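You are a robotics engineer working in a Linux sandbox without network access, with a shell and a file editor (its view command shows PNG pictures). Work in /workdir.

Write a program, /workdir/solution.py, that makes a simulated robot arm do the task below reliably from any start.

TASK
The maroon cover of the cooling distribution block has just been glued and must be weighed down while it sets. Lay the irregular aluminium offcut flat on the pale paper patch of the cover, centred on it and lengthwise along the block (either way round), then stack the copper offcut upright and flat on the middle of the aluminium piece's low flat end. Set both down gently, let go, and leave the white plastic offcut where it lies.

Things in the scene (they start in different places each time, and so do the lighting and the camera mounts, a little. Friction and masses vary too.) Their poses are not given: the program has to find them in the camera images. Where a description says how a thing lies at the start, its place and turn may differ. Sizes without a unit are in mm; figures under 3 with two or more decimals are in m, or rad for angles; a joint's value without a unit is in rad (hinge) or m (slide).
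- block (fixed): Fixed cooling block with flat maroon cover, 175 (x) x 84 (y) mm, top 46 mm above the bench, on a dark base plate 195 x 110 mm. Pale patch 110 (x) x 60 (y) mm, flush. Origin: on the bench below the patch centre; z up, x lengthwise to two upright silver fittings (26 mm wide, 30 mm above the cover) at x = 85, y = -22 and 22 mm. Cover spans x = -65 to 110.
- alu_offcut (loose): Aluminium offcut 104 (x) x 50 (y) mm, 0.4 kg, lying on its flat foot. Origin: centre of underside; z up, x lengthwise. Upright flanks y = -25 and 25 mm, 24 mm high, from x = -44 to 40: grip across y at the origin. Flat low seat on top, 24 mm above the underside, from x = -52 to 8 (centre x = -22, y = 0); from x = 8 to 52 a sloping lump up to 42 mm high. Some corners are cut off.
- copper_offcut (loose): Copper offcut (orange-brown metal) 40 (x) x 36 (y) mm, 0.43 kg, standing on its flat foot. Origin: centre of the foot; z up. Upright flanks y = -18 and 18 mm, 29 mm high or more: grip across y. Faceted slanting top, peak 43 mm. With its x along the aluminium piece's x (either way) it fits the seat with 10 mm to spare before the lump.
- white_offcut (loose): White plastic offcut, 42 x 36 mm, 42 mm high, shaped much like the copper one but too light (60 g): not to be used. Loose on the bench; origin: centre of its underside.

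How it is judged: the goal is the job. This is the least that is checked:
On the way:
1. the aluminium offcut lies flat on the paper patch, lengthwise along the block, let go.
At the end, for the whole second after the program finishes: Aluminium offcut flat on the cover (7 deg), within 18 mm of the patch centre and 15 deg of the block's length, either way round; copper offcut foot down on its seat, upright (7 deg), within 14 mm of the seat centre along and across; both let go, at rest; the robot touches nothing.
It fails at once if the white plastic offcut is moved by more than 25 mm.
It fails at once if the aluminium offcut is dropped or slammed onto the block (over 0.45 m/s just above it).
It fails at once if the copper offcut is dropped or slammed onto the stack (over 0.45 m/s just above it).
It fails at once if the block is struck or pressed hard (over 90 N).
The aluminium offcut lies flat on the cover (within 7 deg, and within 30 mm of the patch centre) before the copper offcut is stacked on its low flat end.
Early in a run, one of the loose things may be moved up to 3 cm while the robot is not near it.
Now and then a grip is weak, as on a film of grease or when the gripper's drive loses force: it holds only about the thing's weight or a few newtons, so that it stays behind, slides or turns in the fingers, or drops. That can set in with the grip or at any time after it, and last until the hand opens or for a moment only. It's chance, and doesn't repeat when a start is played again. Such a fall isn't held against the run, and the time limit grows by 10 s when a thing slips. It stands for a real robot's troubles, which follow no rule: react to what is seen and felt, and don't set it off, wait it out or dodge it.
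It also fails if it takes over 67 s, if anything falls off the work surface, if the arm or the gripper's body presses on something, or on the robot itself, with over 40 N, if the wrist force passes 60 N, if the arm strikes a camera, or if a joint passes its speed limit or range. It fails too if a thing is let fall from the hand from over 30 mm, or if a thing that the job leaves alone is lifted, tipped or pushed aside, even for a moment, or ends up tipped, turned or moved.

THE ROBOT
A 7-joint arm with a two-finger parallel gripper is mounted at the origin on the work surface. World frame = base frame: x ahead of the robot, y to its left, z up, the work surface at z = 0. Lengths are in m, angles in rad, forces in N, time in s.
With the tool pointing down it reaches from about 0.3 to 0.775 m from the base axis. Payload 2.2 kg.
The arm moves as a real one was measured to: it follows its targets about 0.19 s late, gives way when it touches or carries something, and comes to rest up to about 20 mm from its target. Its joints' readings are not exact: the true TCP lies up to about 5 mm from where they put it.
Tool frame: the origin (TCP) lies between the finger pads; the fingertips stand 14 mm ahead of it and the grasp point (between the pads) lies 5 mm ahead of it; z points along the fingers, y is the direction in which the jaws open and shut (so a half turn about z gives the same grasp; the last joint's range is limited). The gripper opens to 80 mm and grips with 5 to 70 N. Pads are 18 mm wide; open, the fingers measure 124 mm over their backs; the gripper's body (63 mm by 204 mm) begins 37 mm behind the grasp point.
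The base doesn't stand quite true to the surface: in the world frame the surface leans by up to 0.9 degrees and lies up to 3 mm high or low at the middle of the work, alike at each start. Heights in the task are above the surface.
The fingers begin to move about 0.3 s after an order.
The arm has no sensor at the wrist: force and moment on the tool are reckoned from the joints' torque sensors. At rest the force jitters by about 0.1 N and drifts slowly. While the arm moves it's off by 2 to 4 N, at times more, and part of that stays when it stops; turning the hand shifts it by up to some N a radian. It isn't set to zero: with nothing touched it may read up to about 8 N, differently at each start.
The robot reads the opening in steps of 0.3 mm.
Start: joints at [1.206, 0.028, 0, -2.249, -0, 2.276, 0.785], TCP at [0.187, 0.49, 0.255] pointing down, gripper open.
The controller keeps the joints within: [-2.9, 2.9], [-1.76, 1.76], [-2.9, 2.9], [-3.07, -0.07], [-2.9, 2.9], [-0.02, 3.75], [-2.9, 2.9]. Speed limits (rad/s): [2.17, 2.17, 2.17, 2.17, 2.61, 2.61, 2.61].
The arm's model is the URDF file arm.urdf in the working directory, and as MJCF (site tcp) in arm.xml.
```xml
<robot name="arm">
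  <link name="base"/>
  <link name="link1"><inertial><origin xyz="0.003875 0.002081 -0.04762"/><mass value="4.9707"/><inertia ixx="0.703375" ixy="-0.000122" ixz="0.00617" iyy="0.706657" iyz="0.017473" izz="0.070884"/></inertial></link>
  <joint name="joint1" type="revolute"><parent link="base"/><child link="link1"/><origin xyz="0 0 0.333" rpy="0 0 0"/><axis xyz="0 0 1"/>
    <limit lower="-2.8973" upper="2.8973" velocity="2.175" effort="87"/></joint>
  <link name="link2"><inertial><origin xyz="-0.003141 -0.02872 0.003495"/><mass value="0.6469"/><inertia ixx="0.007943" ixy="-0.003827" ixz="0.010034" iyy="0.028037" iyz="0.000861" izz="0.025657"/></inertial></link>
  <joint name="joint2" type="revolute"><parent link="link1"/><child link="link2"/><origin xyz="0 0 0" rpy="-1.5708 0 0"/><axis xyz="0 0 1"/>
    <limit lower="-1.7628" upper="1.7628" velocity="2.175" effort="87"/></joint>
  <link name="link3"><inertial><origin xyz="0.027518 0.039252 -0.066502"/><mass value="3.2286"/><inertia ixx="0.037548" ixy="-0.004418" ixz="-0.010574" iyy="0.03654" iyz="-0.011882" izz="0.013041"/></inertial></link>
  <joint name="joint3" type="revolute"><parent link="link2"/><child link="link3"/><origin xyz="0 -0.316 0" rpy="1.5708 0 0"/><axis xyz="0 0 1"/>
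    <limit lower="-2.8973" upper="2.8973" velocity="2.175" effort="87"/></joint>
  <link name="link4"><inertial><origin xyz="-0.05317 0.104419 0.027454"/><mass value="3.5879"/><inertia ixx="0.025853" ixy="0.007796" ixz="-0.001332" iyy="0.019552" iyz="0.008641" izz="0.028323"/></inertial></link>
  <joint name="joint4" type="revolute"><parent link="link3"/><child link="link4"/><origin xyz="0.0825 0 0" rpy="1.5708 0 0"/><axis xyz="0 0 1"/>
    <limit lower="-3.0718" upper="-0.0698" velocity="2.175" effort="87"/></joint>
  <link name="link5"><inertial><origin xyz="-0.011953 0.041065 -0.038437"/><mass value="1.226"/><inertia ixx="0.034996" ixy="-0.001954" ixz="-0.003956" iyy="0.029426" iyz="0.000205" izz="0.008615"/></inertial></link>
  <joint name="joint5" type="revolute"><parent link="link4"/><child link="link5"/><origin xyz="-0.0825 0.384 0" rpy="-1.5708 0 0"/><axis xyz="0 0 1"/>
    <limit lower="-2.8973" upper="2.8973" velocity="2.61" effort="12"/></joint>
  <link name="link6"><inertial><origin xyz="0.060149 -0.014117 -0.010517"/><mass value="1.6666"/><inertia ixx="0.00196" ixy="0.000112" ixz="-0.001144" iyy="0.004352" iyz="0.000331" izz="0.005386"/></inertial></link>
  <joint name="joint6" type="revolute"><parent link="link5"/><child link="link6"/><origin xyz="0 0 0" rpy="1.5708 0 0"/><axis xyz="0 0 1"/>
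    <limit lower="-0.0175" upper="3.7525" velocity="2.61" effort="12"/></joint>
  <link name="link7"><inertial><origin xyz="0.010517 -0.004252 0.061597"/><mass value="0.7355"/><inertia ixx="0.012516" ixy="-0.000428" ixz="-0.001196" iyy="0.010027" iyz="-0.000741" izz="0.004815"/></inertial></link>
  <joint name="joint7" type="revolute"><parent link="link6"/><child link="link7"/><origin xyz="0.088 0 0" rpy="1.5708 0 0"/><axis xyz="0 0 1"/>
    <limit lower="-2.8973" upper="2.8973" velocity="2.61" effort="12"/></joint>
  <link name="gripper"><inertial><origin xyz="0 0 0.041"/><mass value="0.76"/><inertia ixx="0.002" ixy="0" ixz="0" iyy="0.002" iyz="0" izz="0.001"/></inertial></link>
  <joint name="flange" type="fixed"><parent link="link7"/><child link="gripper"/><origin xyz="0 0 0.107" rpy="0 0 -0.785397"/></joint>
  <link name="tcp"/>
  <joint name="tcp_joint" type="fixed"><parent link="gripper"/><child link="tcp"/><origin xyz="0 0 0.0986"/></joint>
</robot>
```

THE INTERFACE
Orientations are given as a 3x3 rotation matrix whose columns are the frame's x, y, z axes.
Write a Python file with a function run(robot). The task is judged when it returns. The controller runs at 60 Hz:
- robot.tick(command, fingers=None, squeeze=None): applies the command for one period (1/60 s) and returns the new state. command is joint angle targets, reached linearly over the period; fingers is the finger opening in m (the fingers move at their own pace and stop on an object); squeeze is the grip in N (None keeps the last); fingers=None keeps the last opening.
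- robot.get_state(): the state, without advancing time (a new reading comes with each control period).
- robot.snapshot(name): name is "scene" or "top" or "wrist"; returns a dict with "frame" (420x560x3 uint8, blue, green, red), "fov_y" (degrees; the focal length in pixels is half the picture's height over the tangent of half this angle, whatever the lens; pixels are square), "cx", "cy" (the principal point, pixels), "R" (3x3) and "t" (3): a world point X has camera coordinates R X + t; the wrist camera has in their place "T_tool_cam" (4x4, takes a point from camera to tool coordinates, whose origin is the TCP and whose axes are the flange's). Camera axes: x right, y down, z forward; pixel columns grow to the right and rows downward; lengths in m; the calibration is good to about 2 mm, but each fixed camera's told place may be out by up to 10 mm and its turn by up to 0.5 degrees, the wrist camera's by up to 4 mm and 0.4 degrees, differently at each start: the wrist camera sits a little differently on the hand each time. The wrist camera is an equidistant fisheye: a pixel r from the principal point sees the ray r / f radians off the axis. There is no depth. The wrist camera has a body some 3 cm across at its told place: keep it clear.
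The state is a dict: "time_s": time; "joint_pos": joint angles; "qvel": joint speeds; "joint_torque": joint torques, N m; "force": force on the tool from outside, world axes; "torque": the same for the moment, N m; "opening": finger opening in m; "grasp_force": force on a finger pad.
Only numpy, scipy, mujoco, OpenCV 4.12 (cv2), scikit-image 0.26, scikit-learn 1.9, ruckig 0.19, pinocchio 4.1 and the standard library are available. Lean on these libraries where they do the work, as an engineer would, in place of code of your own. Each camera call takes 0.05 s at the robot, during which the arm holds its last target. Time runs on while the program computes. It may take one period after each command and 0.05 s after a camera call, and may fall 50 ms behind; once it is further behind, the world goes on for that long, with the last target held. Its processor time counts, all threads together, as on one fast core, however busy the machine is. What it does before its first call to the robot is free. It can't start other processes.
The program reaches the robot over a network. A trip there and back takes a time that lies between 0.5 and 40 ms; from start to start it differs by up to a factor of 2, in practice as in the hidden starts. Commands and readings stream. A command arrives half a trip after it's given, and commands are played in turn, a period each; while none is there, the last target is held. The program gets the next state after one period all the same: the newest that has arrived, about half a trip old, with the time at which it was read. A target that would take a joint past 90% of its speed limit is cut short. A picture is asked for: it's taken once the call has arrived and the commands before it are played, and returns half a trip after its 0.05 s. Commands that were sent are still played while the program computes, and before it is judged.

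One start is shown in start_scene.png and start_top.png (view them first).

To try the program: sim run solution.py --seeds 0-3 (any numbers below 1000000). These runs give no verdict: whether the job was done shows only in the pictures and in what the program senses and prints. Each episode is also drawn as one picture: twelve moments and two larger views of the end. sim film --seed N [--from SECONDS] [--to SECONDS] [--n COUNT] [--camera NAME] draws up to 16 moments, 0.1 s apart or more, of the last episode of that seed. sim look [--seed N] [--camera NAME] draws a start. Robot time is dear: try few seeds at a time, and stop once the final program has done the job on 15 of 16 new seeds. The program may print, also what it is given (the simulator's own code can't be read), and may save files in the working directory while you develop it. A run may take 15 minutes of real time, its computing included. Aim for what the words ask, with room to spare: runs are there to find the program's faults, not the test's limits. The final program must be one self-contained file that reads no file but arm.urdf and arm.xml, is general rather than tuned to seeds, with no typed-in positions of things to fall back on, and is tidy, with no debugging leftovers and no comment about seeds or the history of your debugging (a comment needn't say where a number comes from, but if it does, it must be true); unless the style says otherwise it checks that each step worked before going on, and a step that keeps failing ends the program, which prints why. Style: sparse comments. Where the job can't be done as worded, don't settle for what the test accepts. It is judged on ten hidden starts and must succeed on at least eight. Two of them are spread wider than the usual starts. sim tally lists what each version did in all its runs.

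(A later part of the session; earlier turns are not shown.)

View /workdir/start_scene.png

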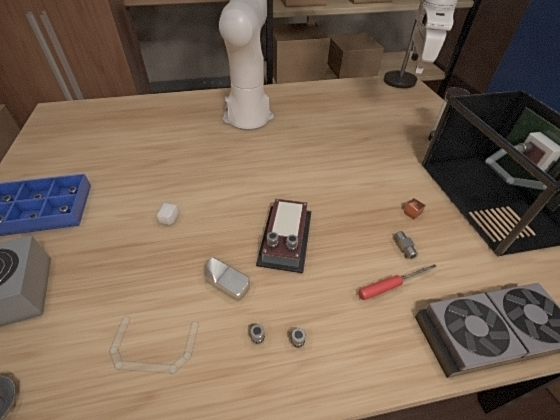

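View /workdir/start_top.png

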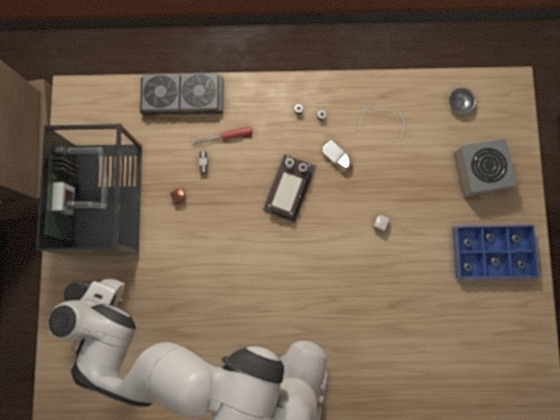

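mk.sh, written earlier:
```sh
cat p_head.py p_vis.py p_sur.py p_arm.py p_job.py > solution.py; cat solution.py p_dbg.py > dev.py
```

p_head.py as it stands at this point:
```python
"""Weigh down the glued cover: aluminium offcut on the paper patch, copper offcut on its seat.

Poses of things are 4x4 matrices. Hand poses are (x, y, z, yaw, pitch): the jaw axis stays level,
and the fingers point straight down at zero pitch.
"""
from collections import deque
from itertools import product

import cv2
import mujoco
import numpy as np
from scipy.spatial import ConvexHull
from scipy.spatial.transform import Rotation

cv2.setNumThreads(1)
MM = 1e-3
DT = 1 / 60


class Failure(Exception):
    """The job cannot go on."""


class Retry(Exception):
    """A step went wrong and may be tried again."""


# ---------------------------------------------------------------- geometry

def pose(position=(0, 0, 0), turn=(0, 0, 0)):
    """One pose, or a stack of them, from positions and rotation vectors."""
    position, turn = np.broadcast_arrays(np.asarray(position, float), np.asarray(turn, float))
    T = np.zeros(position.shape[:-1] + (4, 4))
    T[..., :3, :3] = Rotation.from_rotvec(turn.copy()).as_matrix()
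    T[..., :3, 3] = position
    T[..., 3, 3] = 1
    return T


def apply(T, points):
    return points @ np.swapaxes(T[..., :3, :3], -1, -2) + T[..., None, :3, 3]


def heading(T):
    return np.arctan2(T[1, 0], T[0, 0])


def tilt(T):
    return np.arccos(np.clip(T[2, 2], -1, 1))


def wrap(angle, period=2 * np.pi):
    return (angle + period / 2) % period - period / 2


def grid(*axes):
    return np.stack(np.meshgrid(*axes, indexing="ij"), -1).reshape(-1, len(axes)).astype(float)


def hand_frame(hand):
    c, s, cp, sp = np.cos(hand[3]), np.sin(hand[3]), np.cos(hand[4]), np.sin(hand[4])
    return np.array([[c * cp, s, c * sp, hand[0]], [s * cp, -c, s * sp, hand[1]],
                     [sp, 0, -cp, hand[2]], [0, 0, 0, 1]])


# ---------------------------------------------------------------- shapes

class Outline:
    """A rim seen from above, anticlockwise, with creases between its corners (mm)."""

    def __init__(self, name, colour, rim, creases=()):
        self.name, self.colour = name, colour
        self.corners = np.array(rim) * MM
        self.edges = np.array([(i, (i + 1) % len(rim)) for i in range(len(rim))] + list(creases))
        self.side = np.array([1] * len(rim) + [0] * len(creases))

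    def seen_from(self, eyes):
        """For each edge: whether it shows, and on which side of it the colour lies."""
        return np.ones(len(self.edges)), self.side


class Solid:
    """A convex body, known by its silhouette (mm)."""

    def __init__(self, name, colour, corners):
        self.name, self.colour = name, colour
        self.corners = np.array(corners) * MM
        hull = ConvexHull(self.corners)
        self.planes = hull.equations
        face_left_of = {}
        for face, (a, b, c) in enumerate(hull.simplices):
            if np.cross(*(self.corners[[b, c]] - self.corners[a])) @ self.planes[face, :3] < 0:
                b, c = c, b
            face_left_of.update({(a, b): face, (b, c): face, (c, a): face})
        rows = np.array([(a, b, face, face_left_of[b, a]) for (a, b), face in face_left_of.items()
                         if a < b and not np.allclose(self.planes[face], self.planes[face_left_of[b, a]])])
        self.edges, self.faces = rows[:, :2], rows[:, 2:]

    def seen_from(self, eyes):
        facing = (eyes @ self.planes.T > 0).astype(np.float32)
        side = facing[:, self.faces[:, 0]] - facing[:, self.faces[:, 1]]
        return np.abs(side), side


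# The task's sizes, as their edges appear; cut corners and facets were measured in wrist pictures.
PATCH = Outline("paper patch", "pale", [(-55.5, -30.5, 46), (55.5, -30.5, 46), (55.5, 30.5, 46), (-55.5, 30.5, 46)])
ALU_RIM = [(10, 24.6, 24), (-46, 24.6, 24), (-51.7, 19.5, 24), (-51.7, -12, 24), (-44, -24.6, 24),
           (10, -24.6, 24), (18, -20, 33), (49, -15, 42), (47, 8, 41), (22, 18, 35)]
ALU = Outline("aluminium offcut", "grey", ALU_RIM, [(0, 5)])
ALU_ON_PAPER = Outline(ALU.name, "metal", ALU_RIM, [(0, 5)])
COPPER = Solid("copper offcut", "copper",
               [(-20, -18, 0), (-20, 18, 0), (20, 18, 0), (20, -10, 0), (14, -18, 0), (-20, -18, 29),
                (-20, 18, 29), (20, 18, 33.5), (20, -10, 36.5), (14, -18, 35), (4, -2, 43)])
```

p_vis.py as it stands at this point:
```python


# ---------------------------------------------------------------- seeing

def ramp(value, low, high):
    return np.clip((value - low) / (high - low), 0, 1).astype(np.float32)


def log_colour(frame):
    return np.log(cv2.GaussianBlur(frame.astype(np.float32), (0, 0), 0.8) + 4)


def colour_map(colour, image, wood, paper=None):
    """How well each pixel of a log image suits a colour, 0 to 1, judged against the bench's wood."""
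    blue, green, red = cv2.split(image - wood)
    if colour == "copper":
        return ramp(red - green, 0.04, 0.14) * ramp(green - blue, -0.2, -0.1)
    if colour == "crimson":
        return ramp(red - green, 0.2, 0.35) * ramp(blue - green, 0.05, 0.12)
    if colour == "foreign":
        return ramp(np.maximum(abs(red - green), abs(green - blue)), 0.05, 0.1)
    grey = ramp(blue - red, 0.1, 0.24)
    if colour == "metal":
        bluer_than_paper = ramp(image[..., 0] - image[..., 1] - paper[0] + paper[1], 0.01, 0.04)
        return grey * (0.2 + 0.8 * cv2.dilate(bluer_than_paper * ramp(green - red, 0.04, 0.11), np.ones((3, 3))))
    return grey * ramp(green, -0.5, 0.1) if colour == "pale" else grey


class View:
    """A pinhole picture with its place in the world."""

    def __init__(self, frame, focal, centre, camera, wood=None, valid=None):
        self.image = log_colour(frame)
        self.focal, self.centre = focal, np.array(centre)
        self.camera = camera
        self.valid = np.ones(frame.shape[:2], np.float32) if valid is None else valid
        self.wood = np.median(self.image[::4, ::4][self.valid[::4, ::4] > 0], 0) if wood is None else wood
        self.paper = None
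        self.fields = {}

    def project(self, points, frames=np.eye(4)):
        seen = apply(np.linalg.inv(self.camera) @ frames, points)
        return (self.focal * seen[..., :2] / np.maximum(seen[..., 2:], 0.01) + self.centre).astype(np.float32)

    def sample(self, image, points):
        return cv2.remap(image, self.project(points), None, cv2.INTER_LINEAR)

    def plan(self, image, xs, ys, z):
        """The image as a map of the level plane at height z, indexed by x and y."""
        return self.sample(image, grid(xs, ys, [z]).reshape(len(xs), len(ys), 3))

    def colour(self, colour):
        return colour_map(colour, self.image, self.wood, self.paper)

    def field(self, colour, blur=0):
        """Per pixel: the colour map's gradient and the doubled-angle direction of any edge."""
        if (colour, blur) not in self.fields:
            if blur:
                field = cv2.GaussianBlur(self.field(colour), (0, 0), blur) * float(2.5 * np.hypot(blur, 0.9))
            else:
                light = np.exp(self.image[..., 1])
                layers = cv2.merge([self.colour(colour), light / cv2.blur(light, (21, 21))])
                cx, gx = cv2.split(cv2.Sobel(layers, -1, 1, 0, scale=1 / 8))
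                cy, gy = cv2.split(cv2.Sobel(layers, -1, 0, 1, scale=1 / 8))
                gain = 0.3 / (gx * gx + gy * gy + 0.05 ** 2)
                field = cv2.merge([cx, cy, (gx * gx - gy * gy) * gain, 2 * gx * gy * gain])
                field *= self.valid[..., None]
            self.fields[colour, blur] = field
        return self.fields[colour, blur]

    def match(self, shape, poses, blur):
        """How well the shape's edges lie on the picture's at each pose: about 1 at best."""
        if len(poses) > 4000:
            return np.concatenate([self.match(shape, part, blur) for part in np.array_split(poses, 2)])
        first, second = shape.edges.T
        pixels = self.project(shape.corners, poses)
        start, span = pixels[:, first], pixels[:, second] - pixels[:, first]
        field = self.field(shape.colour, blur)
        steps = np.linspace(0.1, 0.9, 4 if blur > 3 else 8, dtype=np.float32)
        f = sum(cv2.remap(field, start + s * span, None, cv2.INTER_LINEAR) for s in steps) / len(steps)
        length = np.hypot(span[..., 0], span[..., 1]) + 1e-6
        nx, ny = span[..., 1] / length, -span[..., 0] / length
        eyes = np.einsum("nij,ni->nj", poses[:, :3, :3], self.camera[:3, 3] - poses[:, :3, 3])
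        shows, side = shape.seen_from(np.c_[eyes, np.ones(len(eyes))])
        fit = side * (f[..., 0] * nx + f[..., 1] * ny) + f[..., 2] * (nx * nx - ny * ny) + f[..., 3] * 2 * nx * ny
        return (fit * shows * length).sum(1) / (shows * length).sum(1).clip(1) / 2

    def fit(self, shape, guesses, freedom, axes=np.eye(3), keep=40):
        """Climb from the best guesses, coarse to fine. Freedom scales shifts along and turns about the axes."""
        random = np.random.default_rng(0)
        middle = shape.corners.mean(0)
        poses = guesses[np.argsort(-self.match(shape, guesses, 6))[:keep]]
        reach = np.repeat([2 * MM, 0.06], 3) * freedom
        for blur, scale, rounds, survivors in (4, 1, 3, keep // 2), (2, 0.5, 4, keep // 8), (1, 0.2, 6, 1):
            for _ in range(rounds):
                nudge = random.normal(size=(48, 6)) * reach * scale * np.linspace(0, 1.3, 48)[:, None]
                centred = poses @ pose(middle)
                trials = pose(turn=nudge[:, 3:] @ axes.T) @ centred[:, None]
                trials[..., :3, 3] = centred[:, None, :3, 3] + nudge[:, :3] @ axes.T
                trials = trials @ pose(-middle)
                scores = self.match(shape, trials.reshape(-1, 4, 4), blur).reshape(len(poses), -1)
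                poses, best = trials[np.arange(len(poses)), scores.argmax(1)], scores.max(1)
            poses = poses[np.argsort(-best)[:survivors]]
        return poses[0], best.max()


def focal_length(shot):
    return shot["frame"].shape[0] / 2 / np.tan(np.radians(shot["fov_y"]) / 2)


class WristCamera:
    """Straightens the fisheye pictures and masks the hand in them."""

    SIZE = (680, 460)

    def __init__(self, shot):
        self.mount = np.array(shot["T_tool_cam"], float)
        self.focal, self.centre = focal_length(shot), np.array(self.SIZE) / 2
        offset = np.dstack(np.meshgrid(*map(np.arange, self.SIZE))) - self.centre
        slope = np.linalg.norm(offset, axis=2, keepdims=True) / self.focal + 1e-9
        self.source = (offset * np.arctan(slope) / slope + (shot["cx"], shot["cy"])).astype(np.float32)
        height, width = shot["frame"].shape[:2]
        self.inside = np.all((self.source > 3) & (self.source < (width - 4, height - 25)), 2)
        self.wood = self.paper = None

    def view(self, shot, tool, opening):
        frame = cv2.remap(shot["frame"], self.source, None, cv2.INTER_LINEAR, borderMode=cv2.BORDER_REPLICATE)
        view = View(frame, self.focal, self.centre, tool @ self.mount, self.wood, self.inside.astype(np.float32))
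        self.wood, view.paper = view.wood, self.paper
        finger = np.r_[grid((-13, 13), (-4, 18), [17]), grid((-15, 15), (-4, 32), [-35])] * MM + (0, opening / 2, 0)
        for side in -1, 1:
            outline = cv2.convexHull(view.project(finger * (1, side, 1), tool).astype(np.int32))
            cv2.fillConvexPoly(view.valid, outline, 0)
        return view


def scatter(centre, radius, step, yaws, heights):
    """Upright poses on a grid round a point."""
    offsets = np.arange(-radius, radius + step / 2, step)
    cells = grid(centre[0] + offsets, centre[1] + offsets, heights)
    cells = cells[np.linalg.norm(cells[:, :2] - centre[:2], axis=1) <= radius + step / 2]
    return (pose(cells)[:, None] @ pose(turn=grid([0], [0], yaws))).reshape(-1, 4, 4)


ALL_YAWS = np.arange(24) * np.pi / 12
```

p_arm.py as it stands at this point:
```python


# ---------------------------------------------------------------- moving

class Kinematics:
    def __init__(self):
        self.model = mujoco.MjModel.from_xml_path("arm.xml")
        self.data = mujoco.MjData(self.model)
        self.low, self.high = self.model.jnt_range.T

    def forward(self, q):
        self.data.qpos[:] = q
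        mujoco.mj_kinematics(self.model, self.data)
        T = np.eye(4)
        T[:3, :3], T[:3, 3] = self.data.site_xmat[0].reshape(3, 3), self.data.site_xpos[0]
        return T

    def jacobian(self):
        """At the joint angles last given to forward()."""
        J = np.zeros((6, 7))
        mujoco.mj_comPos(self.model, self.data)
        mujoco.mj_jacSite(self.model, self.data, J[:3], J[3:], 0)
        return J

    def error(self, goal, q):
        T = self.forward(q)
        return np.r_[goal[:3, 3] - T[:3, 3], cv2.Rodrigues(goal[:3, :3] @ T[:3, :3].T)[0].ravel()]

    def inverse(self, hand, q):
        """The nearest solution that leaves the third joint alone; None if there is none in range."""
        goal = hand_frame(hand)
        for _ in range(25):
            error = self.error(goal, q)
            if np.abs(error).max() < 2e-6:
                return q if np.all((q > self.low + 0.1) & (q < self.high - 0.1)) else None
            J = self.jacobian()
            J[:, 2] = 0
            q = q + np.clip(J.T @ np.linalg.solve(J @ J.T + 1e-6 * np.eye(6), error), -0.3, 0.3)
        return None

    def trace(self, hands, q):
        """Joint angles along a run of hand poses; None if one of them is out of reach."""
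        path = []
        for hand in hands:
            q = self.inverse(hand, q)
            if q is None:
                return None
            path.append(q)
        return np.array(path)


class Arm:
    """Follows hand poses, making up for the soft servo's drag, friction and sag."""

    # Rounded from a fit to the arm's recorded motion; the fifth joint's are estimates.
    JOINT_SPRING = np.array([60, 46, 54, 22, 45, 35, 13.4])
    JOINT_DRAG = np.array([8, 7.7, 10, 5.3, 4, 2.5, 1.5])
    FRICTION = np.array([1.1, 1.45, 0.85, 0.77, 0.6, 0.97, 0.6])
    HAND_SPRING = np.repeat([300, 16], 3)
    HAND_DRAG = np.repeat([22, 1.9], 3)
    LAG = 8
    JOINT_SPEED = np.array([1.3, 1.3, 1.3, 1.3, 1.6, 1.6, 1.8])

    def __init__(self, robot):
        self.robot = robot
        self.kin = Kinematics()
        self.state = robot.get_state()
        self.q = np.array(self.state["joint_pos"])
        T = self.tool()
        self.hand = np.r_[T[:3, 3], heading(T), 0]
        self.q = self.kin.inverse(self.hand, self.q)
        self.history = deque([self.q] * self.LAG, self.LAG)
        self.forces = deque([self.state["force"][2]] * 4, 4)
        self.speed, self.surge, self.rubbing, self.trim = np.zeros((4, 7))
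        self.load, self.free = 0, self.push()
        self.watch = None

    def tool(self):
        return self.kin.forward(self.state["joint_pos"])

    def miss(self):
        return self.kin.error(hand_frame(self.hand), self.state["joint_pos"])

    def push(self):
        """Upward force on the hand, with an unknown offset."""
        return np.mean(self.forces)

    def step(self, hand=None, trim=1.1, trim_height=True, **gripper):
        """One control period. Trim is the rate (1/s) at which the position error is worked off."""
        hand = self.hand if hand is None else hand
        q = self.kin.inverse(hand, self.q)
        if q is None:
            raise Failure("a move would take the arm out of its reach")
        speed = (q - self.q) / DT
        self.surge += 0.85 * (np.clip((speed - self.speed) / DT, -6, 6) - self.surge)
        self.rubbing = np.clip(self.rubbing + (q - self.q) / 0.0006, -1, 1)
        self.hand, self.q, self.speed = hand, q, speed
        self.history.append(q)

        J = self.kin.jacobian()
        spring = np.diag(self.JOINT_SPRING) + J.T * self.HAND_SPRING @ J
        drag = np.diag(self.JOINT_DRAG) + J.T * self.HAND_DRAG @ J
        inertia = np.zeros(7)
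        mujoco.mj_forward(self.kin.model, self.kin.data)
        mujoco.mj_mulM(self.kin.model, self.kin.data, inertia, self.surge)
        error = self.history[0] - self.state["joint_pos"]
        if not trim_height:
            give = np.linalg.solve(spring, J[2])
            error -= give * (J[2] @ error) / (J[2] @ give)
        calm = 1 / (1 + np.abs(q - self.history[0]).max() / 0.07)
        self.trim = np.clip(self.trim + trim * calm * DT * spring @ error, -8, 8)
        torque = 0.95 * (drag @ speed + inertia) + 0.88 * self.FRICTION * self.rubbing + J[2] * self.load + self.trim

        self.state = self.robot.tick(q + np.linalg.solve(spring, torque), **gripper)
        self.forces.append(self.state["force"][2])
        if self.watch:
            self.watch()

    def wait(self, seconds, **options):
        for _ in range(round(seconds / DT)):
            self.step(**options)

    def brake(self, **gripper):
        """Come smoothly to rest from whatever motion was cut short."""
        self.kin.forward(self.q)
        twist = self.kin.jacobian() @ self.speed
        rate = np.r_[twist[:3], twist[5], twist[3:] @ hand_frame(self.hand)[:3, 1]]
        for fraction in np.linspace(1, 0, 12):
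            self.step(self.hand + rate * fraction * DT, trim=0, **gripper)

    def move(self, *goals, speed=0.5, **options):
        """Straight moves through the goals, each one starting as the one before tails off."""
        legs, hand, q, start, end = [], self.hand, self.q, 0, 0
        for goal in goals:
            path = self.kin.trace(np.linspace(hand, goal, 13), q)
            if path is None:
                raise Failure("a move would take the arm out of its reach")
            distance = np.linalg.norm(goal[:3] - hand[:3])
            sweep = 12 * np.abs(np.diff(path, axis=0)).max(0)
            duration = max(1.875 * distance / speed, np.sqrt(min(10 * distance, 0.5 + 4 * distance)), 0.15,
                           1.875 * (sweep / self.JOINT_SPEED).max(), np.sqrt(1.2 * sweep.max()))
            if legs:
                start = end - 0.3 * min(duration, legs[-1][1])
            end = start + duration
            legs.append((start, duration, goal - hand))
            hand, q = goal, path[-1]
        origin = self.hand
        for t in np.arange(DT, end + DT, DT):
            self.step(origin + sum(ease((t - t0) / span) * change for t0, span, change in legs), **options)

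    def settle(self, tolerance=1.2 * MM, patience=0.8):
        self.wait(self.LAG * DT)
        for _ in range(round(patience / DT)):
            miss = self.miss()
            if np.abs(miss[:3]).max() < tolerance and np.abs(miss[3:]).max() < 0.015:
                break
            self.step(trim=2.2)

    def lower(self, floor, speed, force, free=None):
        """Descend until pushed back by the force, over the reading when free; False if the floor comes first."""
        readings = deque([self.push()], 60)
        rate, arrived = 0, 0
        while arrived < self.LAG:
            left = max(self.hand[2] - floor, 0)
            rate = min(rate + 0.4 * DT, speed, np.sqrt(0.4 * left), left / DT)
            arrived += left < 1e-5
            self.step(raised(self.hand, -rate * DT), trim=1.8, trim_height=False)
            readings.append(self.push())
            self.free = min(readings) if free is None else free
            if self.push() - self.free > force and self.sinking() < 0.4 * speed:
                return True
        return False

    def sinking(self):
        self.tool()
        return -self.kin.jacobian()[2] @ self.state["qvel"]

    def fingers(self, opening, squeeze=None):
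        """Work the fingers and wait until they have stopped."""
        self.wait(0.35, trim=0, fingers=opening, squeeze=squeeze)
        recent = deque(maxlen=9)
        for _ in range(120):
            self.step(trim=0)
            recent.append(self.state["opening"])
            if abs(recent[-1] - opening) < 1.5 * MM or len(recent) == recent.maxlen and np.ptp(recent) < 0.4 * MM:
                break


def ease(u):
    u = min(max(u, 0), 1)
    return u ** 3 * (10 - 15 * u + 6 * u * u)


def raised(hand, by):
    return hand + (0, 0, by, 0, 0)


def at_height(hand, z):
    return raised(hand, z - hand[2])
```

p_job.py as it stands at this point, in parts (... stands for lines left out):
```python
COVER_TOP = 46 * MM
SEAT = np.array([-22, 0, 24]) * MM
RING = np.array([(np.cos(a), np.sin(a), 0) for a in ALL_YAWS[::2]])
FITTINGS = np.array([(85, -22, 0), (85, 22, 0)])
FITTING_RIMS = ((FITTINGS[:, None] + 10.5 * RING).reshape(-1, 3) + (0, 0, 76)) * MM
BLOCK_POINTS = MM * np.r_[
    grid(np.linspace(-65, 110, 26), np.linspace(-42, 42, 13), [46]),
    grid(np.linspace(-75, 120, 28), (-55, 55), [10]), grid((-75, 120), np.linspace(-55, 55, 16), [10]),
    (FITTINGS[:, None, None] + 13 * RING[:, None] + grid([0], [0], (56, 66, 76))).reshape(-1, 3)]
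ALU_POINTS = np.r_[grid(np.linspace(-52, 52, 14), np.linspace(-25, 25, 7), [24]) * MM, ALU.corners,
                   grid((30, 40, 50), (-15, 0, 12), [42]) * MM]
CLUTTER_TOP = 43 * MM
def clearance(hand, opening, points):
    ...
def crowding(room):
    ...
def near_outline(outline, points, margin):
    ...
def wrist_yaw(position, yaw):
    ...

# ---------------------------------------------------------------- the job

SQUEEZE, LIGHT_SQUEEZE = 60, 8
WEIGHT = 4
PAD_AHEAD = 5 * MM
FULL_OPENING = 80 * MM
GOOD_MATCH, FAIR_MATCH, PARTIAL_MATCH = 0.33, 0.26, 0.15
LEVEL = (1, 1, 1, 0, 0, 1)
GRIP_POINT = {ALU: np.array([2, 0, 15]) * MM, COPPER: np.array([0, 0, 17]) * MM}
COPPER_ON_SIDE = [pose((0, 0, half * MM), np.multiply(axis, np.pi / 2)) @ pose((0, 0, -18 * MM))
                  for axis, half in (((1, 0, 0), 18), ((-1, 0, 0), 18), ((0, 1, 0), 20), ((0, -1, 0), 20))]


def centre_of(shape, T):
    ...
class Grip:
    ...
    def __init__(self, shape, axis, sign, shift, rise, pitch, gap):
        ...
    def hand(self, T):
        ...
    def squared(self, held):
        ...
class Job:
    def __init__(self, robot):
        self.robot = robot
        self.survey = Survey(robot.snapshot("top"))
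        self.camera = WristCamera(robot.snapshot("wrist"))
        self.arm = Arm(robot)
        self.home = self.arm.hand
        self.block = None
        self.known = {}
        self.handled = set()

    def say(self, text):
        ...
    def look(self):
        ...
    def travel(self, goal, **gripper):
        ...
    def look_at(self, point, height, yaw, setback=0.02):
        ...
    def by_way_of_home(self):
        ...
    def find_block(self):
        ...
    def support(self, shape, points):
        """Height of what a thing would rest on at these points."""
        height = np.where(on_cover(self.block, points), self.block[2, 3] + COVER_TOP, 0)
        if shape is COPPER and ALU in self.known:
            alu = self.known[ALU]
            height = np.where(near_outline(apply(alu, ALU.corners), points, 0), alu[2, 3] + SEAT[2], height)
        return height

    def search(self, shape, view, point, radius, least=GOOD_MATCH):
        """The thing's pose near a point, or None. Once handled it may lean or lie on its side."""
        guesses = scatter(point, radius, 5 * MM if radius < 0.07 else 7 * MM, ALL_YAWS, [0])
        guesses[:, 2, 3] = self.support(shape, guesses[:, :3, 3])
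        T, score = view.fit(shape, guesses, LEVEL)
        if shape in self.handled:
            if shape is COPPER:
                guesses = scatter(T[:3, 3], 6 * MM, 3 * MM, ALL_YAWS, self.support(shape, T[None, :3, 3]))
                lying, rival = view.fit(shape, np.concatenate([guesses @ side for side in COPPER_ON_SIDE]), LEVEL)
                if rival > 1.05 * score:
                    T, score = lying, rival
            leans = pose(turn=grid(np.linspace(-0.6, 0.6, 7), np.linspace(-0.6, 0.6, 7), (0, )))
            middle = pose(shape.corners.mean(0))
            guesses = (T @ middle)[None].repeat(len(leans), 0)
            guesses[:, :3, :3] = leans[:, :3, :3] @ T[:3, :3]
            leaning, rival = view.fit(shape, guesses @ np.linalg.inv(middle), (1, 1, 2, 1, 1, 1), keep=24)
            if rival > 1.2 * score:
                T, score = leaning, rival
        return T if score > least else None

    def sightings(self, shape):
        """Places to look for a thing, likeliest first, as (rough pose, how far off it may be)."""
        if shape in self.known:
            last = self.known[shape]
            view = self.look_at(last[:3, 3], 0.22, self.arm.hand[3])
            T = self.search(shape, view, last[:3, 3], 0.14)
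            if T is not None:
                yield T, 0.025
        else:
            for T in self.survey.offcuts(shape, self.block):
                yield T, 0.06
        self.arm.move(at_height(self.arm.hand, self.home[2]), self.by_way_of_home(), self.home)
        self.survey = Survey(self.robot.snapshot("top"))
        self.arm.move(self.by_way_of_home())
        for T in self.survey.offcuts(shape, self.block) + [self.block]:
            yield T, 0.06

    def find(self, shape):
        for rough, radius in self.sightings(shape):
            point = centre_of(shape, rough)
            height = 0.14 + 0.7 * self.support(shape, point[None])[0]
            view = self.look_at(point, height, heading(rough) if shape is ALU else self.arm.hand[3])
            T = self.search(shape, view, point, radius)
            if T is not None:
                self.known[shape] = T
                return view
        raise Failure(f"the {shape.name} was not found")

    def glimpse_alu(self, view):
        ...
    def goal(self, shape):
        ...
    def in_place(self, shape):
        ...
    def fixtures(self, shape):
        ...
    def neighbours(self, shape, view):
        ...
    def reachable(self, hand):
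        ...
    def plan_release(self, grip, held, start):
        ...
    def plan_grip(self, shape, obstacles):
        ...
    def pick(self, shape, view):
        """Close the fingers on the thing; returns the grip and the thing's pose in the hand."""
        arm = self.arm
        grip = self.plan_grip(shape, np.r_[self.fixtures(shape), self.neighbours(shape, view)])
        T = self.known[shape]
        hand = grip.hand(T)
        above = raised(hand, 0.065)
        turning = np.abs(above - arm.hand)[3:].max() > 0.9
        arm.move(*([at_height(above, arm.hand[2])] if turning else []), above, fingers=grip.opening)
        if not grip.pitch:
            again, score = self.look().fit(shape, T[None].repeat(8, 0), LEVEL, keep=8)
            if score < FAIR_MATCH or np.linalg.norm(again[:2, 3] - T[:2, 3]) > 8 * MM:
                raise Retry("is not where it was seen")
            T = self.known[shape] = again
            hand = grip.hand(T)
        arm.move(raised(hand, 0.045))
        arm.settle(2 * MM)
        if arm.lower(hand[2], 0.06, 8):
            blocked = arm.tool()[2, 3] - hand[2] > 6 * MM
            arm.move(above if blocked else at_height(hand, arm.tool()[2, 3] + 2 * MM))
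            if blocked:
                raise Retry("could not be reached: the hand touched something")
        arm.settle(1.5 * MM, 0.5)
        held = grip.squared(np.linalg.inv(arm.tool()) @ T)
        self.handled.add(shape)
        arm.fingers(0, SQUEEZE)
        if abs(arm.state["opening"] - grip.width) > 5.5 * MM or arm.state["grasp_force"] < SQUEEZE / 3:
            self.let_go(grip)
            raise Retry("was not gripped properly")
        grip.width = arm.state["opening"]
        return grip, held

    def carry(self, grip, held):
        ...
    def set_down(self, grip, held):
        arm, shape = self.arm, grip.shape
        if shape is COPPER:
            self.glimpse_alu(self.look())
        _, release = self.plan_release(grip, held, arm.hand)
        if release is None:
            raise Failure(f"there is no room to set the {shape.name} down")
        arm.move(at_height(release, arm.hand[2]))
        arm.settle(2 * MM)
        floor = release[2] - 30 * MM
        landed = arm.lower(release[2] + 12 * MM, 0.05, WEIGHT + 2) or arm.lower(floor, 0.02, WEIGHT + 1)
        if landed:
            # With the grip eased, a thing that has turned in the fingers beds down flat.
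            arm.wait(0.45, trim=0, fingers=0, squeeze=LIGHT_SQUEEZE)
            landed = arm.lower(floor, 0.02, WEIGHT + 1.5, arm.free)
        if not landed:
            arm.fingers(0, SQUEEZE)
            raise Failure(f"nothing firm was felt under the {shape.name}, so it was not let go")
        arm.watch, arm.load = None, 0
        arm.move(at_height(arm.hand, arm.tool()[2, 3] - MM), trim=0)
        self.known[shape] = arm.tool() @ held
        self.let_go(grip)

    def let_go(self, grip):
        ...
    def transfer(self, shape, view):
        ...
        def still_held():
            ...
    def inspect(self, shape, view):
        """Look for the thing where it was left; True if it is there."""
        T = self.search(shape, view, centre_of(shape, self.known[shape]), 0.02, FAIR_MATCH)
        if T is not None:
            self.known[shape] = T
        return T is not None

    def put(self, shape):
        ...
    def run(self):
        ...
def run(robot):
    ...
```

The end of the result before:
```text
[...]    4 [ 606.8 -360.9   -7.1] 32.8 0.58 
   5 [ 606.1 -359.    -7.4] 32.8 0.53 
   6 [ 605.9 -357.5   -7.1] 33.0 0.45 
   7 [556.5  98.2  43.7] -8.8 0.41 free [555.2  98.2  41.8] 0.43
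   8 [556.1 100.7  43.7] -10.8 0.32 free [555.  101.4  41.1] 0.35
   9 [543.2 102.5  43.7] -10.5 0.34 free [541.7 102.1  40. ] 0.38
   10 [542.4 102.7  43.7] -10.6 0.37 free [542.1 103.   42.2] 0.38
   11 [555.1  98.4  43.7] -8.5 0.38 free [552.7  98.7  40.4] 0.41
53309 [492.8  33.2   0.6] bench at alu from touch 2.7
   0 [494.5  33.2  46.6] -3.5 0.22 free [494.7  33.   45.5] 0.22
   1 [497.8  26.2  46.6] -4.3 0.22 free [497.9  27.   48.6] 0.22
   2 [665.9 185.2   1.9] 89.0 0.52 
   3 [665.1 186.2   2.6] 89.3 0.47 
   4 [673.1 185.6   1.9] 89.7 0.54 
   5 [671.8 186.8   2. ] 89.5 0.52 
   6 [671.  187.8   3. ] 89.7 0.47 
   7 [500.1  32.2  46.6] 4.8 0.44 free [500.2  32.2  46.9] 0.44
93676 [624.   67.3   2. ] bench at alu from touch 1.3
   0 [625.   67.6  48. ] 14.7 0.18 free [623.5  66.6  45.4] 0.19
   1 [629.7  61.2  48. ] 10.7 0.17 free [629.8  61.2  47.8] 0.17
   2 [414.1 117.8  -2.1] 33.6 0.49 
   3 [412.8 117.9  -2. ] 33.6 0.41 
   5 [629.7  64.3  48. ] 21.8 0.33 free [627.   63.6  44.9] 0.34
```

```bash
cd /workdir; python3 - <<'E'
def sub(f,*prs):
    s=open(f).read()
    for p in prs:
        if len(p)==2:assert p[0] in s,p[0];s=s.replace(*p)
        else:s=s[:s.index(p[0])]+p[2]+s[s.index(p[1]):]
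    open(f,'w').write(s)
open('ed.py','w').write('''def sub(f,*prs):
    s=open(f).read()
    for p in prs:
        if len(p)==2:assert p[0] in s,p[0];s=s.replace(*p)
        else:s=s[:s.index(p[0])]+p[2]+s[s.index(p[1],s.index(p[0])):]
    open(f,'w').write(s)
''')
sub('p_head.py',
('"""A rim seen from above, anticlockwise, with creases between its corners (mm)."""','"""A rim seen from above, anticlockwise, with creases and spots that show its colour (mm)."""'),
("rim, creases=()):","rim, creases=(), spots=()):"),
("        self.corners = np.array(rim) * MM\n","        self.corners, self.spots = np.array(rim) * MM, np.array(spots) * MM\n"),
("        hull = ConvexHull(self.corners)\n","        self.spots = 0.7 * self.corners + 0.3 * self.corners.mean(0)\n        hull = ConvexHull(self.corners)\n"),
("ALU = Outline","COPPER =",'''SEAT_SPOTS, LUMP_SPOTS = grid((-40, 0), (-14, 14), [24]), grid((28, 40), (-8, 2), [38])
ALU = Outline("aluminium offcut", "grey", ALU_RIM, [(0, 5)], np.r_[SEAT_SPOTS, LUMP_SPOTS])
ALU_ON_PAPER = Outline(ALU.name, "metal", np.multiply(ALU_RIM, (0.98, 0.98, 1)), [(0, 5)], SEAT_SPOTS)
'''))
sub('p_vis.py',("    def field(",'''    def shows(self, shape, T):
        """Whether the shape's colour is where that pose would put it."""
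        return self.sample(self.colour(shape.colour), apply(T, shape.spots)[None]).mean() > 0.6

    def field('''))
sub('p_arm.py',
("        if not trim_height:","        calm =",'''        aim = q
        if self.yielding:
            # Being held up is not an error to trim, and should make a plain downward force.
            sag = J[2] @ error
            upward = np.insert(np.linalg.solve(np.delete(J, 2, 1), np.eye(6)[2]), 2, 0)
            give = np.linalg.solve(spring, J[2])
            error -= sag * upward
            aim = q + sag * (give / (J[2] @ give) - upward)
'''),("tick(q + ","tick(aim + "),(" trim_height=True,",""),(", trim_height=False",""),
("        self.watch = None\n","        self.yielding = False\n        self.watch = None\n"),
("        rate, arrived = 0, 0\n","        rate, arrived = 0, 0\n        self.yielding = True\n"),
("        origin = self.hand\n","        origin, self.yielding = self.hand, yielding\n"),("speed=0.5, **options","speed=0.5, yielding=False, **options"))
sub('p_job.py',
("GOOD_MATCH, FAIR_MATCH, PARTIAL_MATCH = 0.33, 0.26, 0.15","GOOD_MATCH, FAIR_MATCH, PARTIAL_MATCH = 0.33, 0.24, 0.17"),
("LEVEL = (1, 1, 1, 0, 0, 1)","LEVEL, RESTING, LEANING = (1, 1, 1, 0, 0, 1), (1, 1, 0, 0, 0, 1), (1, 1, 2, 1, 1, 1)"),
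("        self.known = {}\n","        self.bench = []\n        self.known = {}\n"),
("@ offset\n                return","@ offset\n                self.bench.append(self.block[:3, 3])\n                return"),
("        height = np.where(on_cover(self.block, points), self.block[2, 3] + COVER_TOP, 0)\n","""        bench = np.array(self.bench)
        weights = 1 / (np.sum((points[:, None, :2] - bench[:, :2]) ** 2, 2) + 1e-4)
        height = np.where(on_cover(self.block, points), self.block[2, 3] + COVER_TOP,
                          weights @ bench[:, 2] / weights.sum(1))
"""),
("    def search(","    def sightings",'''    def appearance(self, shape, point):
        return ALU_ON_PAPER if shape is ALU and on_cover(self.block, point[None])[0] else shape

    def search(self, shape, view, point, radius, yaws=ALL_YAWS):
        """The thing's pose near a point, or None."""
        guesses = scatter(point, radius, 5 * MM if radius < 0.07 else 7 * MM, yaws, [0])
        guesses[:, 2, 3] = self.support(shape, guesses[:, :3, 3])
        aloft = on_cover(self.block, guesses[:, :3, 3])
        handled = shape in self.handled
        best, found = 1, None
        for group, least in (guesses[~aloft], GOOD_MATCH), (guesses[aloft & handled], FAIR_MATCH):
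            if len(group):
                model = self.appearance(shape, group[0, :3, 3])
                T, score = view.fit(model, group, RESTING if handled else LEVEL)
                if handled:
                    T, score = self.upset(model, view, T, score)
                if score / least > best and view.shows(model, T):
                    best, found = score / least, T
        return found

    def upset(self, shape, view, T, score):
        """Swap an upright fit for one lying on its side or leaning, if that is clearly better."""
        if shape is COPPER:
            guesses = scatter(T[:3, 3], 6 * MM, 3 * MM, ALL_YAWS, [T[2, 3]])
            lying, rival = view.fit(shape, np.concatenate([guesses @ side for side in COPPER_ON_SIDE]), RESTING)
            if rival > 1.05 * score:
                T, score = lying, rival
        middle = pose(shape.corners.mean(0))
        leans = np.linspace(-0.6, 0.6, 7)
        guesses = pose(turn=grid(leans, leans, [0])) @ T
        guesses[:, :, 3] = (T @ middle)[:, 3]
        leaning, rival = view.fit(shape, guesses @ np.linalg.inv(middle), LEANING, keep=24)
        if rival > 1.25 * score and leaning[2, :3] @ T[2, :3] < np.cos(np.radians(10)):
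            return leaning, rival
        return T, score

'''),
("                self.known[shape] = T\n                return view","                self.known[shape] = T\n                if shape not in self.handled:\n                    self.bench.append(T[:3, 3])\n                return view"),
("self.look().fit(shape, T[None].repeat(8, 0), LEVEL, keep=8)","self.look().fit(self.appearance(shape, T[:3, 3]), T[None].repeat(8, 0),\n                                           RESTING if T[2, 3] > COVER_TOP / 2 else LEVEL, keep=8)"),
("- MM), trim=0)","- MM), yielding=True, trim=0)"),
("        T = self.search(shape, view, centre_of(shape, self.known[shape]), 0.02, FAIR_MATCH)","        left = self.known[shape]\n        T = self.search(shape, view, centre_of(shape, left), 0.02, heading(left) + np.linspace(-0.3, 0.3, 5))"),
("        arm.settle(1.5 * MM, 0.5)\n","        arm.settle(2 * MM, 0.4)\n"))
E
sh mk.sh; cat > go.sh <<'E'
sim run dev.py --seeds $1 > o_$1.txt; cut -c1-125 o_$1.txt | grep -v -e settle -e find_block -e 'lower False' -e 'gf 0.0'
E
sh go.sh 2; sh go.sh 7-9; sh go.sh 12
```

```text
seed 2: ran (34.42 s, 1.09 s of it while the program computed)
  peaks (forces smoothed over 0.04 s; joint_speed as a share of its limit): {'wrist_N': 6.82, 'joint_speed': 0.69}
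  printed:
       fit 2 search alu [ 457.2 -156.1   -2.7] yaw -42.4 tilt 0.0  0.52
       grip 1 0.0 0.0 0 0.075 room 49.3 cpu 0.02 mount [ 82.8   0.6 -79.5]
       fit 3 pick alu [ 456.5 -154.7   -3.4] yaw -41.9 tilt 0.0  0.48
     11.2 fingers None z 15.7 miss [-0.6  0.2  0.9  0.6  2.3 -0.1] open 49.6 gf 59.9 [-2.6 -2.3 -4.9]
     15.6 lower True z 64.2 miss [ 0.2 -0.3 -7.7  0.4  2.1 -1. ] open 49.6 gf 55.1 [-3.4 -1.  -2.8]
     16.1 lower True z 64.2 miss [ 0.  -0.2 -7.8  0.4  2.3 -0.9] open 49.9 gf 8.0 [-3.2 -0.5 -2.2]
       fit 4 search alu [617.6   2.3  45.1] yaw -17.6 tilt 0.0  0.38
       fit 4 upset alu [624.1   1.4  54.4] yaw -17.6 tilt 4.4  0.43
     18.3 s  the aluminium offcut is in place, +0.4 mm along and -1.3 mm across
       fit 5 search cop [642.1 334.1   2.7] yaw -78.5 tilt 0.0  0.70
       grip 1 0.0 0.0 0 0.062 room 56.7 cpu 0.02 mount [ 82.8   0.6 -79.5]
       fit 6 pick cop [641.2 334.4   1.7] yaw -78.1 tilt 0.0  0.78
     24.7 fingers None z 22.6 miss [-0.4 -0.6  1.1 -2.6  0.7  0.2] open 35.7 gf 59.8 [-4.1 -1.4 -2.7]
       fit 7 glimpse_alu alu [625.6   3.1  45.1] yaw -20.0 tilt 0.0  0.31
     30.1 lower True z 89.2 miss [-1.1 -0.3 -9.8  0.6  2.9 -1.2] open 35.7 gf 59.7 [-3.6 -2.7 -3.4]
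     30.6 lower True z 88.8 miss [-1.1 -0.3 -9.6  0.7  2.6 -1.1] open 36.0 gf 8.0 [-3.  -2.6 -2.9]
       fit 8 search cop [606.3  10.   69.1] yaw -20.7 tilt 0.0  0.59
       fit 8 upset cop [611.4  26.4  87.1] yaw 160.0 tilt 90.0  0.56
       fit 8 upset cop [603.6  11.1  66. ] yaw -20.3 tilt 4.3  0.70
     32.8 s  the copper offcut is in place, +1.4 mm along and -0.2 mm across
       fit 8 glimpse_alu alu [618.2   5.   45.1] yaw -21.7 tilt 0.0  0.31
     32.8 s  done
    log 72260
seed 2 drawn, picture: /workdir/pics/film_9_2.png
1 run
seed 7: ran (34.81 s, 1.11 s of it while the program computed)
  peaks (forces smoothed over 0.04 s; joint_speed as a share of its limit): {'wrist_N': 5.56, 'joint_speed': 0.69}
  printed:
       fit 2 search alu [444.5 354.5   3.3] yaw 79.8 tilt 0.0  0.45
       grip 1 0.0 0.0 0 0.075 room 55.3 cpu 0.01 mount [ 80.3   3.  -79.5]
       fit 3 pick alu [443.5 354.8   3.1] yaw 79.6 tilt 0.0  0.39
     11.5 fingers None z 22.4 miss [-0.1 -0.7  0.7 -0.7  1.4 -0.5] open 49.6 gf 60.0 [ 0.7 -3.3  0.9]
     16.3 lower True z 65.1 miss [-0.8  1.2 -8.1 -1.3  2.   6.3] open 49.6 gf 59.9 [-1.2 -6.2  1.9]
     16.8 lower True z 65.0 miss [-0.9  1.2 -8.1 -1.3  2.4  6.3] open 49.9 gf 8.0 [-0.6 -6.2  2.4]
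       fit 4 search alu [608.  -65.8  45.7] yaw -10.9 tilt 0.0  0.40
       fit 4 upset alu [613.2 -66.5  54. ] yaw -11.0 tilt 5.1  0.47
     18.9 s  the aluminium offcut is in place, +2.1 mm along and -3.1 mm across
       fit 5 search cop [650.8 343.6   6.4] yaw -57.8 tilt 0.0  0.56
       grip 0 0.0 0.0 0 0.066 room 20.4 cpu 0.02 mount [ 80.3   3.  -79.5]
       fit 6 pick cop [651.  344.5   5.6] yaw -58.9 tilt 0.0  0.66
     25.1 fingers None z 26.6 miss [-0.2 -0.8  1.   1.7  2.1 -0.6] open 39.8 gf 60.0 [ 0.9 -5.1  0. ]
       fit 7 glimpse_alu alu [607.4 -65.2  45.7] yaw -11.1 tilt 0.0  0.30
     30.6 lower True z 92.0 miss [-1.1 -0.2 -9.1 -0.4  2.5  1.2] open 39.8 gf 60.0 [-0.5 -5.2  2.2]
     31.1 lower True z 91.9 miss [-1.2 -0.2 -9.1 -0.2  2.7  1.2] open 39.8 gf 8.0 [-0.7 -5.2  3.1]
       fit 8 search cop [585.3 -62.6  69.7] yaw -102.0 tilt 0.0  0.61
       fit 8 upset cop [600.6 -66.4  87.7] yaw -101.9 tilt 90.0  0.53
       fit 8 upset cop [582.8 -63.1  71.5] yaw -101.0 tilt 8.9  0.63
     33.2 s  the copper offcut is in place, -0.2 mm along and -1.7 mm across
       fit 8 glimpse_alu alu [606.6 -65.3  45.7] yaw -12.2 tilt 0.0  0.31
     33.2 s  done
    log 78346
seed 8: ran (33.08 s, 0.95 s of it while the program computed)
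  peaks (forces smoothed over 0.04 s; joint_speed as a share of its limit): {'wrist_N': 5.79, 'joint_speed': 0.69}
  printed:
       fit 2 search alu [546.7 205.3   0.9] yaw -7.9 tilt 0.0  0.50
       grip 1 0.0 0.0 0 0.075 room 52.9 cpu 0.02 mount [ 80.8   2.6 -79.5]
       fit 3 pick alu [545.  205.9   0.2] yaw -7.4 tilt 0.0  0.45
     11.2 fingers None z 19.4 miss [-0.4 -0.4  0.9 -0.3  1.9 -0.2] open 49.6 gf 60.0 [-2.6  4.8  4.5]
     14.9 lower True z 63.7 miss [-1.   1.3 -9.7 -1.1  2.5 -3.9] open 49.6 gf 59.9 [-2.4  4.4  4.5]
     15.4 lower True z 63.5 miss [-1.1  1.3 -9.6 -1.2  2.5 -3.9] open 49.9 gf 8.0 [-1.9  4.2  5.2]
       fit 4 search alu [589.1  -2.3  46.4] yaw 13.6 tilt 0.0  0.43
       fit 4 upset alu [589.1  -2.9  45.7] yaw 13.4 tilt 1.1  0.43
     17.6 s  the aluminium offcut is in place, +1.3 mm along and -2.5 mm across
       fit 5 search cop [406.  232.1   2.5] yaw -11.1 tilt 0.0  0.71
       grip 1 0.0 0.0 0 0.062 room 56.5 cpu 0.01 mount [ 80.8   2.6 -79.5]
       fit 6 pick cop [405.1 232.2   1.9] yaw -10.9 tilt 0.0  0.80
     23.2 fingers None z 23.1 miss [-0.6 -0.4  0.8 -1.4  2.2  1. ] open 35.7 gf 59.9 [-3.2  4.4  5.3]
       fit 7 glimpse_alu alu [588.   -2.1  46.4] yaw 13.9 tilt 0.0  0.27
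     28.9 lower True z 91.5 miss [-0.9  0.3 -9.6 -0.3  3.3 -5.2] open 35.7 gf 59.9 [-3.5  3.6  5.9]
     29.3 lower True z 91.1 miss [-0.9  0.1 -9.3 -0.4  3.  -5.3] open 36.0 gf 8.0 [-3.2  3.4  6.5]
       fit 8 search cop [566.1  -9.   70.4] yaw 14.1 tilt 0.0  0.56
       fit 8 upset cop [582.   -3.6  90.4] yaw -165.8 tilt 90.0  0.50
       fit 8 upset cop [562.7 -10.5  66. ] yaw 14.4 tilt 4.6  0.70
     31.5 s  the copper offcut is in place, -0.9 mm along and -1.4 mm across
       fit 8 glimpse_alu alu [588.2  -3.2  46.4] yaw 13.2 tilt 0.0  0.31
     31.5 s  done
    log 59842
seed 9: ran (48.68 s, 1.15 s of it while the program computed)
  peaks (forces smoothed over 0.04 s; joint_speed as a share of its limit): {'wrist_N': 5.93, 'joint_speed': 0.7}
  printed:
       fit 2 search alu [ 522.9 -283.8   -3. ] yaw -23.5 tilt 0.0  0.46
       grip 1 0.0 0.0 0 0.067 room 8.5 cpu 0.04 mount [ 79.3   0.1 -79.5]
       fit 3 pick alu [ 521.4 -281.3   -4.8] yaw -23.2 tilt 0.0  0.43
     11.1 fingers None z 14.0 miss [-1.1 -0.7  1.2  0.6  2.2 -2.5] open 49.6 gf 59.9 [-5.4 -3.1 -1.9]
     16.3 lower True z 63.1 miss [-1.3  0.1 -8.3  1.5  4.4 -1.1] open 49.6 gf 59.9 [-4.8 -2.7 -0.8]
     16.8 lower True z 63.1 miss [-1.4  0.1 -8.3  1.5  4.4 -1.1] open 49.9 gf 8.0 [-4.6 -2.6 -0.2]
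       fit 4 search alu [598.7  41.4  47.2] yaw 13.0 tilt 0.0  0.34
       fit 4 upset alu [603.8  42.9  54.1] yaw 12.4 tilt 4.3  0.39
     18.9 s  the aluminium offcut is in place, +2.4 mm along and -2.6 mm across
       fit 5 search cop [ 529.8 -192.9    2.4] yaw -82.7 tilt 0.0  0.53
       grip 1 0.0 0.0 0 0.062 room 56.4 cpu 0.02 mount [ 79.3   0.1 -79.5]
       fit 6 pick cop [ 527.9 -192.6   -1.8] yaw -83.4 tilt 0.0  0.73
     25.7 fingers None z 19.0 miss [-0.8  0.1  1.2 -1.5  3.4  0.7] open 35.7 gf 59.9 [-2.3 -0.3 -0.7]
       fit 7 glimpse_alu alu [596.8  41.7  47.2] yaw 13.2 tilt 0.0  0.25
     31.1 lower True z 91.6 miss [-1.1  0.4 -9.4  2.5  4.1 -0.9] open 35.7 gf 59.9 [-5.2 -2.4 -0.6]
     31.5 lower True z 91.2 miss [-1.1  0.6 -9.1  2.6  3.6 -0.8] open 36.0 gf 8.0 [-4.9 -1.9  0.4]
       fit 8 search cop [579.5  34.7  71.2] yaw -167.8 tilt 0.0  0.43
       fit 8 upset cop [563.2  31.   91.2] yaw -167.1 tilt 90.0  0.44
       fit 8 upset cop [562.4  34.4  67.2] yaw -166.3 tilt 26.2  0.55
       grip 1 0.0 0.003 0 0.062 room 7.3 cpu 0.03 mount [ 79.3   0.1 -79.5]
       fit 9 pick cop [562.   35.   67.2] yaw -164.6 tilt 26.2  0.49
     37.4 fingers None z 90.1 miss [-0.1 -0.9  0.4 -3.1  2.   0.6] open 35.7 gf 59.9 [-4.8 -2.4 -1.7]
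       fit 10 glimpse_alu alu [597.2  41.   47.2] yaw 13.1 tilt 0.0  0.17
     44.2 lower True z 93.6 miss [ -2.   -0.2 -11.1   1.7   8.3   0.2] open 35.7 gf 59.9 [-4.4 -3.  -2. ]
     44.8 lower True z 93.4 miss [ -2.1  -0.3 -13.3   1.9   8.2   0.2] open 36.0 gf 8.0 [-3.8 -2.8 -1. ]
       fit 11 search cop [577.5  37.9  71.2] yaw -166.6 tilt 0.0  0.58
       fit 11 upset cop [596.9  43.1  91.2] yaw 14.1 tilt 90.0  0.56
       fit 11 upset cop [577.6  36.3  66.4] yaw -166.5 tilt 3.8  0.74
     47.2 s  the copper offcut is in place, +2.4 mm along and +0.8 mm across
       fit 11 glimpse_alu alu [597.3  41.6  47.2] yaw 12.6 tilt 0.0  0.41
     47.2 s  done
    log 93402
seed 7 drawn, picture: /workdir/pics/film_12_7.png
seed 8 drawn, picture: /workdir/pics/film_12_8.png
seed 9 drawn, picture: /workdir/pics/film_12_9.png
3 run
seed 12: ran (43.63 s, 1.22 s of it while the program computed)
  peaks (forces smoothed over 0.04 s; joint_speed as a share of its limit): {'wrist_N': 6.14, 'joint_speed': 0.7}
  printed:
       fit 2 search alu [ 564.7 -194.5   -0.7] yaw -56.1 tilt 0.0  0.52
       grip 1 0.0 0.0 0 0.075 room 11.3 cpu 0.02 mount [ 78.4   2.1 -79.5]
       fit 3 pick alu [ 564.3 -194.1   -0.3] yaw -56.3 tilt 0.0  0.49
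     10.9 fingers None z 18.4 miss [-0.6  0.4  1.3  0.5  2.1 -0.7] open 49.6 gf 60.0 [1.5 5.6 0.4]
     13.4 s  the aluminium offcut slipped from the fingers
       fit 4 search alu [ 569.5 -195.7   -0.7] yaw -55.9 tilt 0.0  0.58
       fit 4 upset alu [ 569.9 -196.4    1.1] yaw -55.8 tilt 1.3  0.59
       fit 4 search alu [530.2 -73.8  46.9] yaw -14.4 tilt 0.0  0.24
       fit 4 upset alu [535.9 -68.9  50.5] yaw -18.3 tilt 14.4  0.30
       fit 5 search alu [ 568.5 -194.1   -0.7] yaw -55.8 tilt 0.0  0.52
       fit 5 upset alu [ 568.9 -195.2    1. ] yaw -55.6 tilt 1.4  0.53
       grip 1 0.0 0.0 0 0.075 room 11.3 cpu 0.02 mount [ 78.4   2.1 -79.5]
       fit 6 pick alu [ 567.8 -193.2   -0.5] yaw -55.8 tilt 0.0  0.52
     19.8 fingers None z 18.2 miss [-0.8 -0.1  1.2 -0.4  2.5 -0.1] open 49.6 gf 60.0 [3.1 5.9 0.8]
     24.7 lower True z 65.1 miss [-2.6  0.3 -4.3  0.9  4.8 -5.7] open 49.6 gf 60.0 [ 2.   6.4 -1.2]
     25.2 lower True z 65.1 miss [-2.6  0.3 -4.9  0.9  4.9 -5.7] open 49.9 gf 8.0 [ 1.8  6.6 -0.8]
       fit 7 search alu [481.4 -39.9  46.9] yaw -14.1 tilt 0.0  0.39
       fit 7 upset alu [486.9 -41.5  55.2] yaw -14.3 tilt 5.5  0.43
     27.3 s  the aluminium offcut is in place, +1.8 mm along and -1.8 mm across
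       fit 8 search cop [539.2 288.5   5.1] yaw 39.7 tilt 0.0  0.55
       grip 1 0.0 0.0 0 0.062 room 19.1 cpu 0.02 mount [ 78.4   2.1 -79.5]
       fit 9 pick cop [539.  289.1   4.3] yaw 39.5 tilt 0.0  0.69
     33.8 fingers None z 25.1 miss [-0.4 -0.7  1.1 -1.   1.9 -0.6] open 35.7 gf 60.0 [ 1.   4.9 -0.4]
       fit 10 glimpse_alu alu [480.  -39.2  46.9] yaw -14.4 tilt 0.0  0.29
     39.3 lower True z 91.4 miss [-4.4 -0.2 -1.2 -0.4  0.8  2.5] open 35.7 gf 60.0 [0.4 5.5 3.3]
     39.9 lower True z 91.3 miss [-4.9 -0.2 -4.1 -0.2  3.6  2.5] open 36.0 gf 8.0 [0.9 5.3 4.1]
       fit 11 search cop [460.1 -34.8  70.9] yaw -14.5 tilt 0.0  0.59
       fit 11 upset cop [463.8 -18.   88.9] yaw 165.5 tilt 90.0  0.54
       fit 11 upset cop [458.2 -33.7  69.5] yaw -14.5 tilt 5.4  0.68
     42.0 s  the copper offcut is in place, +1.6 mm along and -0.7 mm across
       fit 11 glimpse_alu alu [480.4 -40.2  46.9] yaw -14.0 tilt 0.0  0.32
     42.0 s  done
    log 98642
seed 12 drawn, picture: /workdir/pics/film_13_12.png
1 run
```

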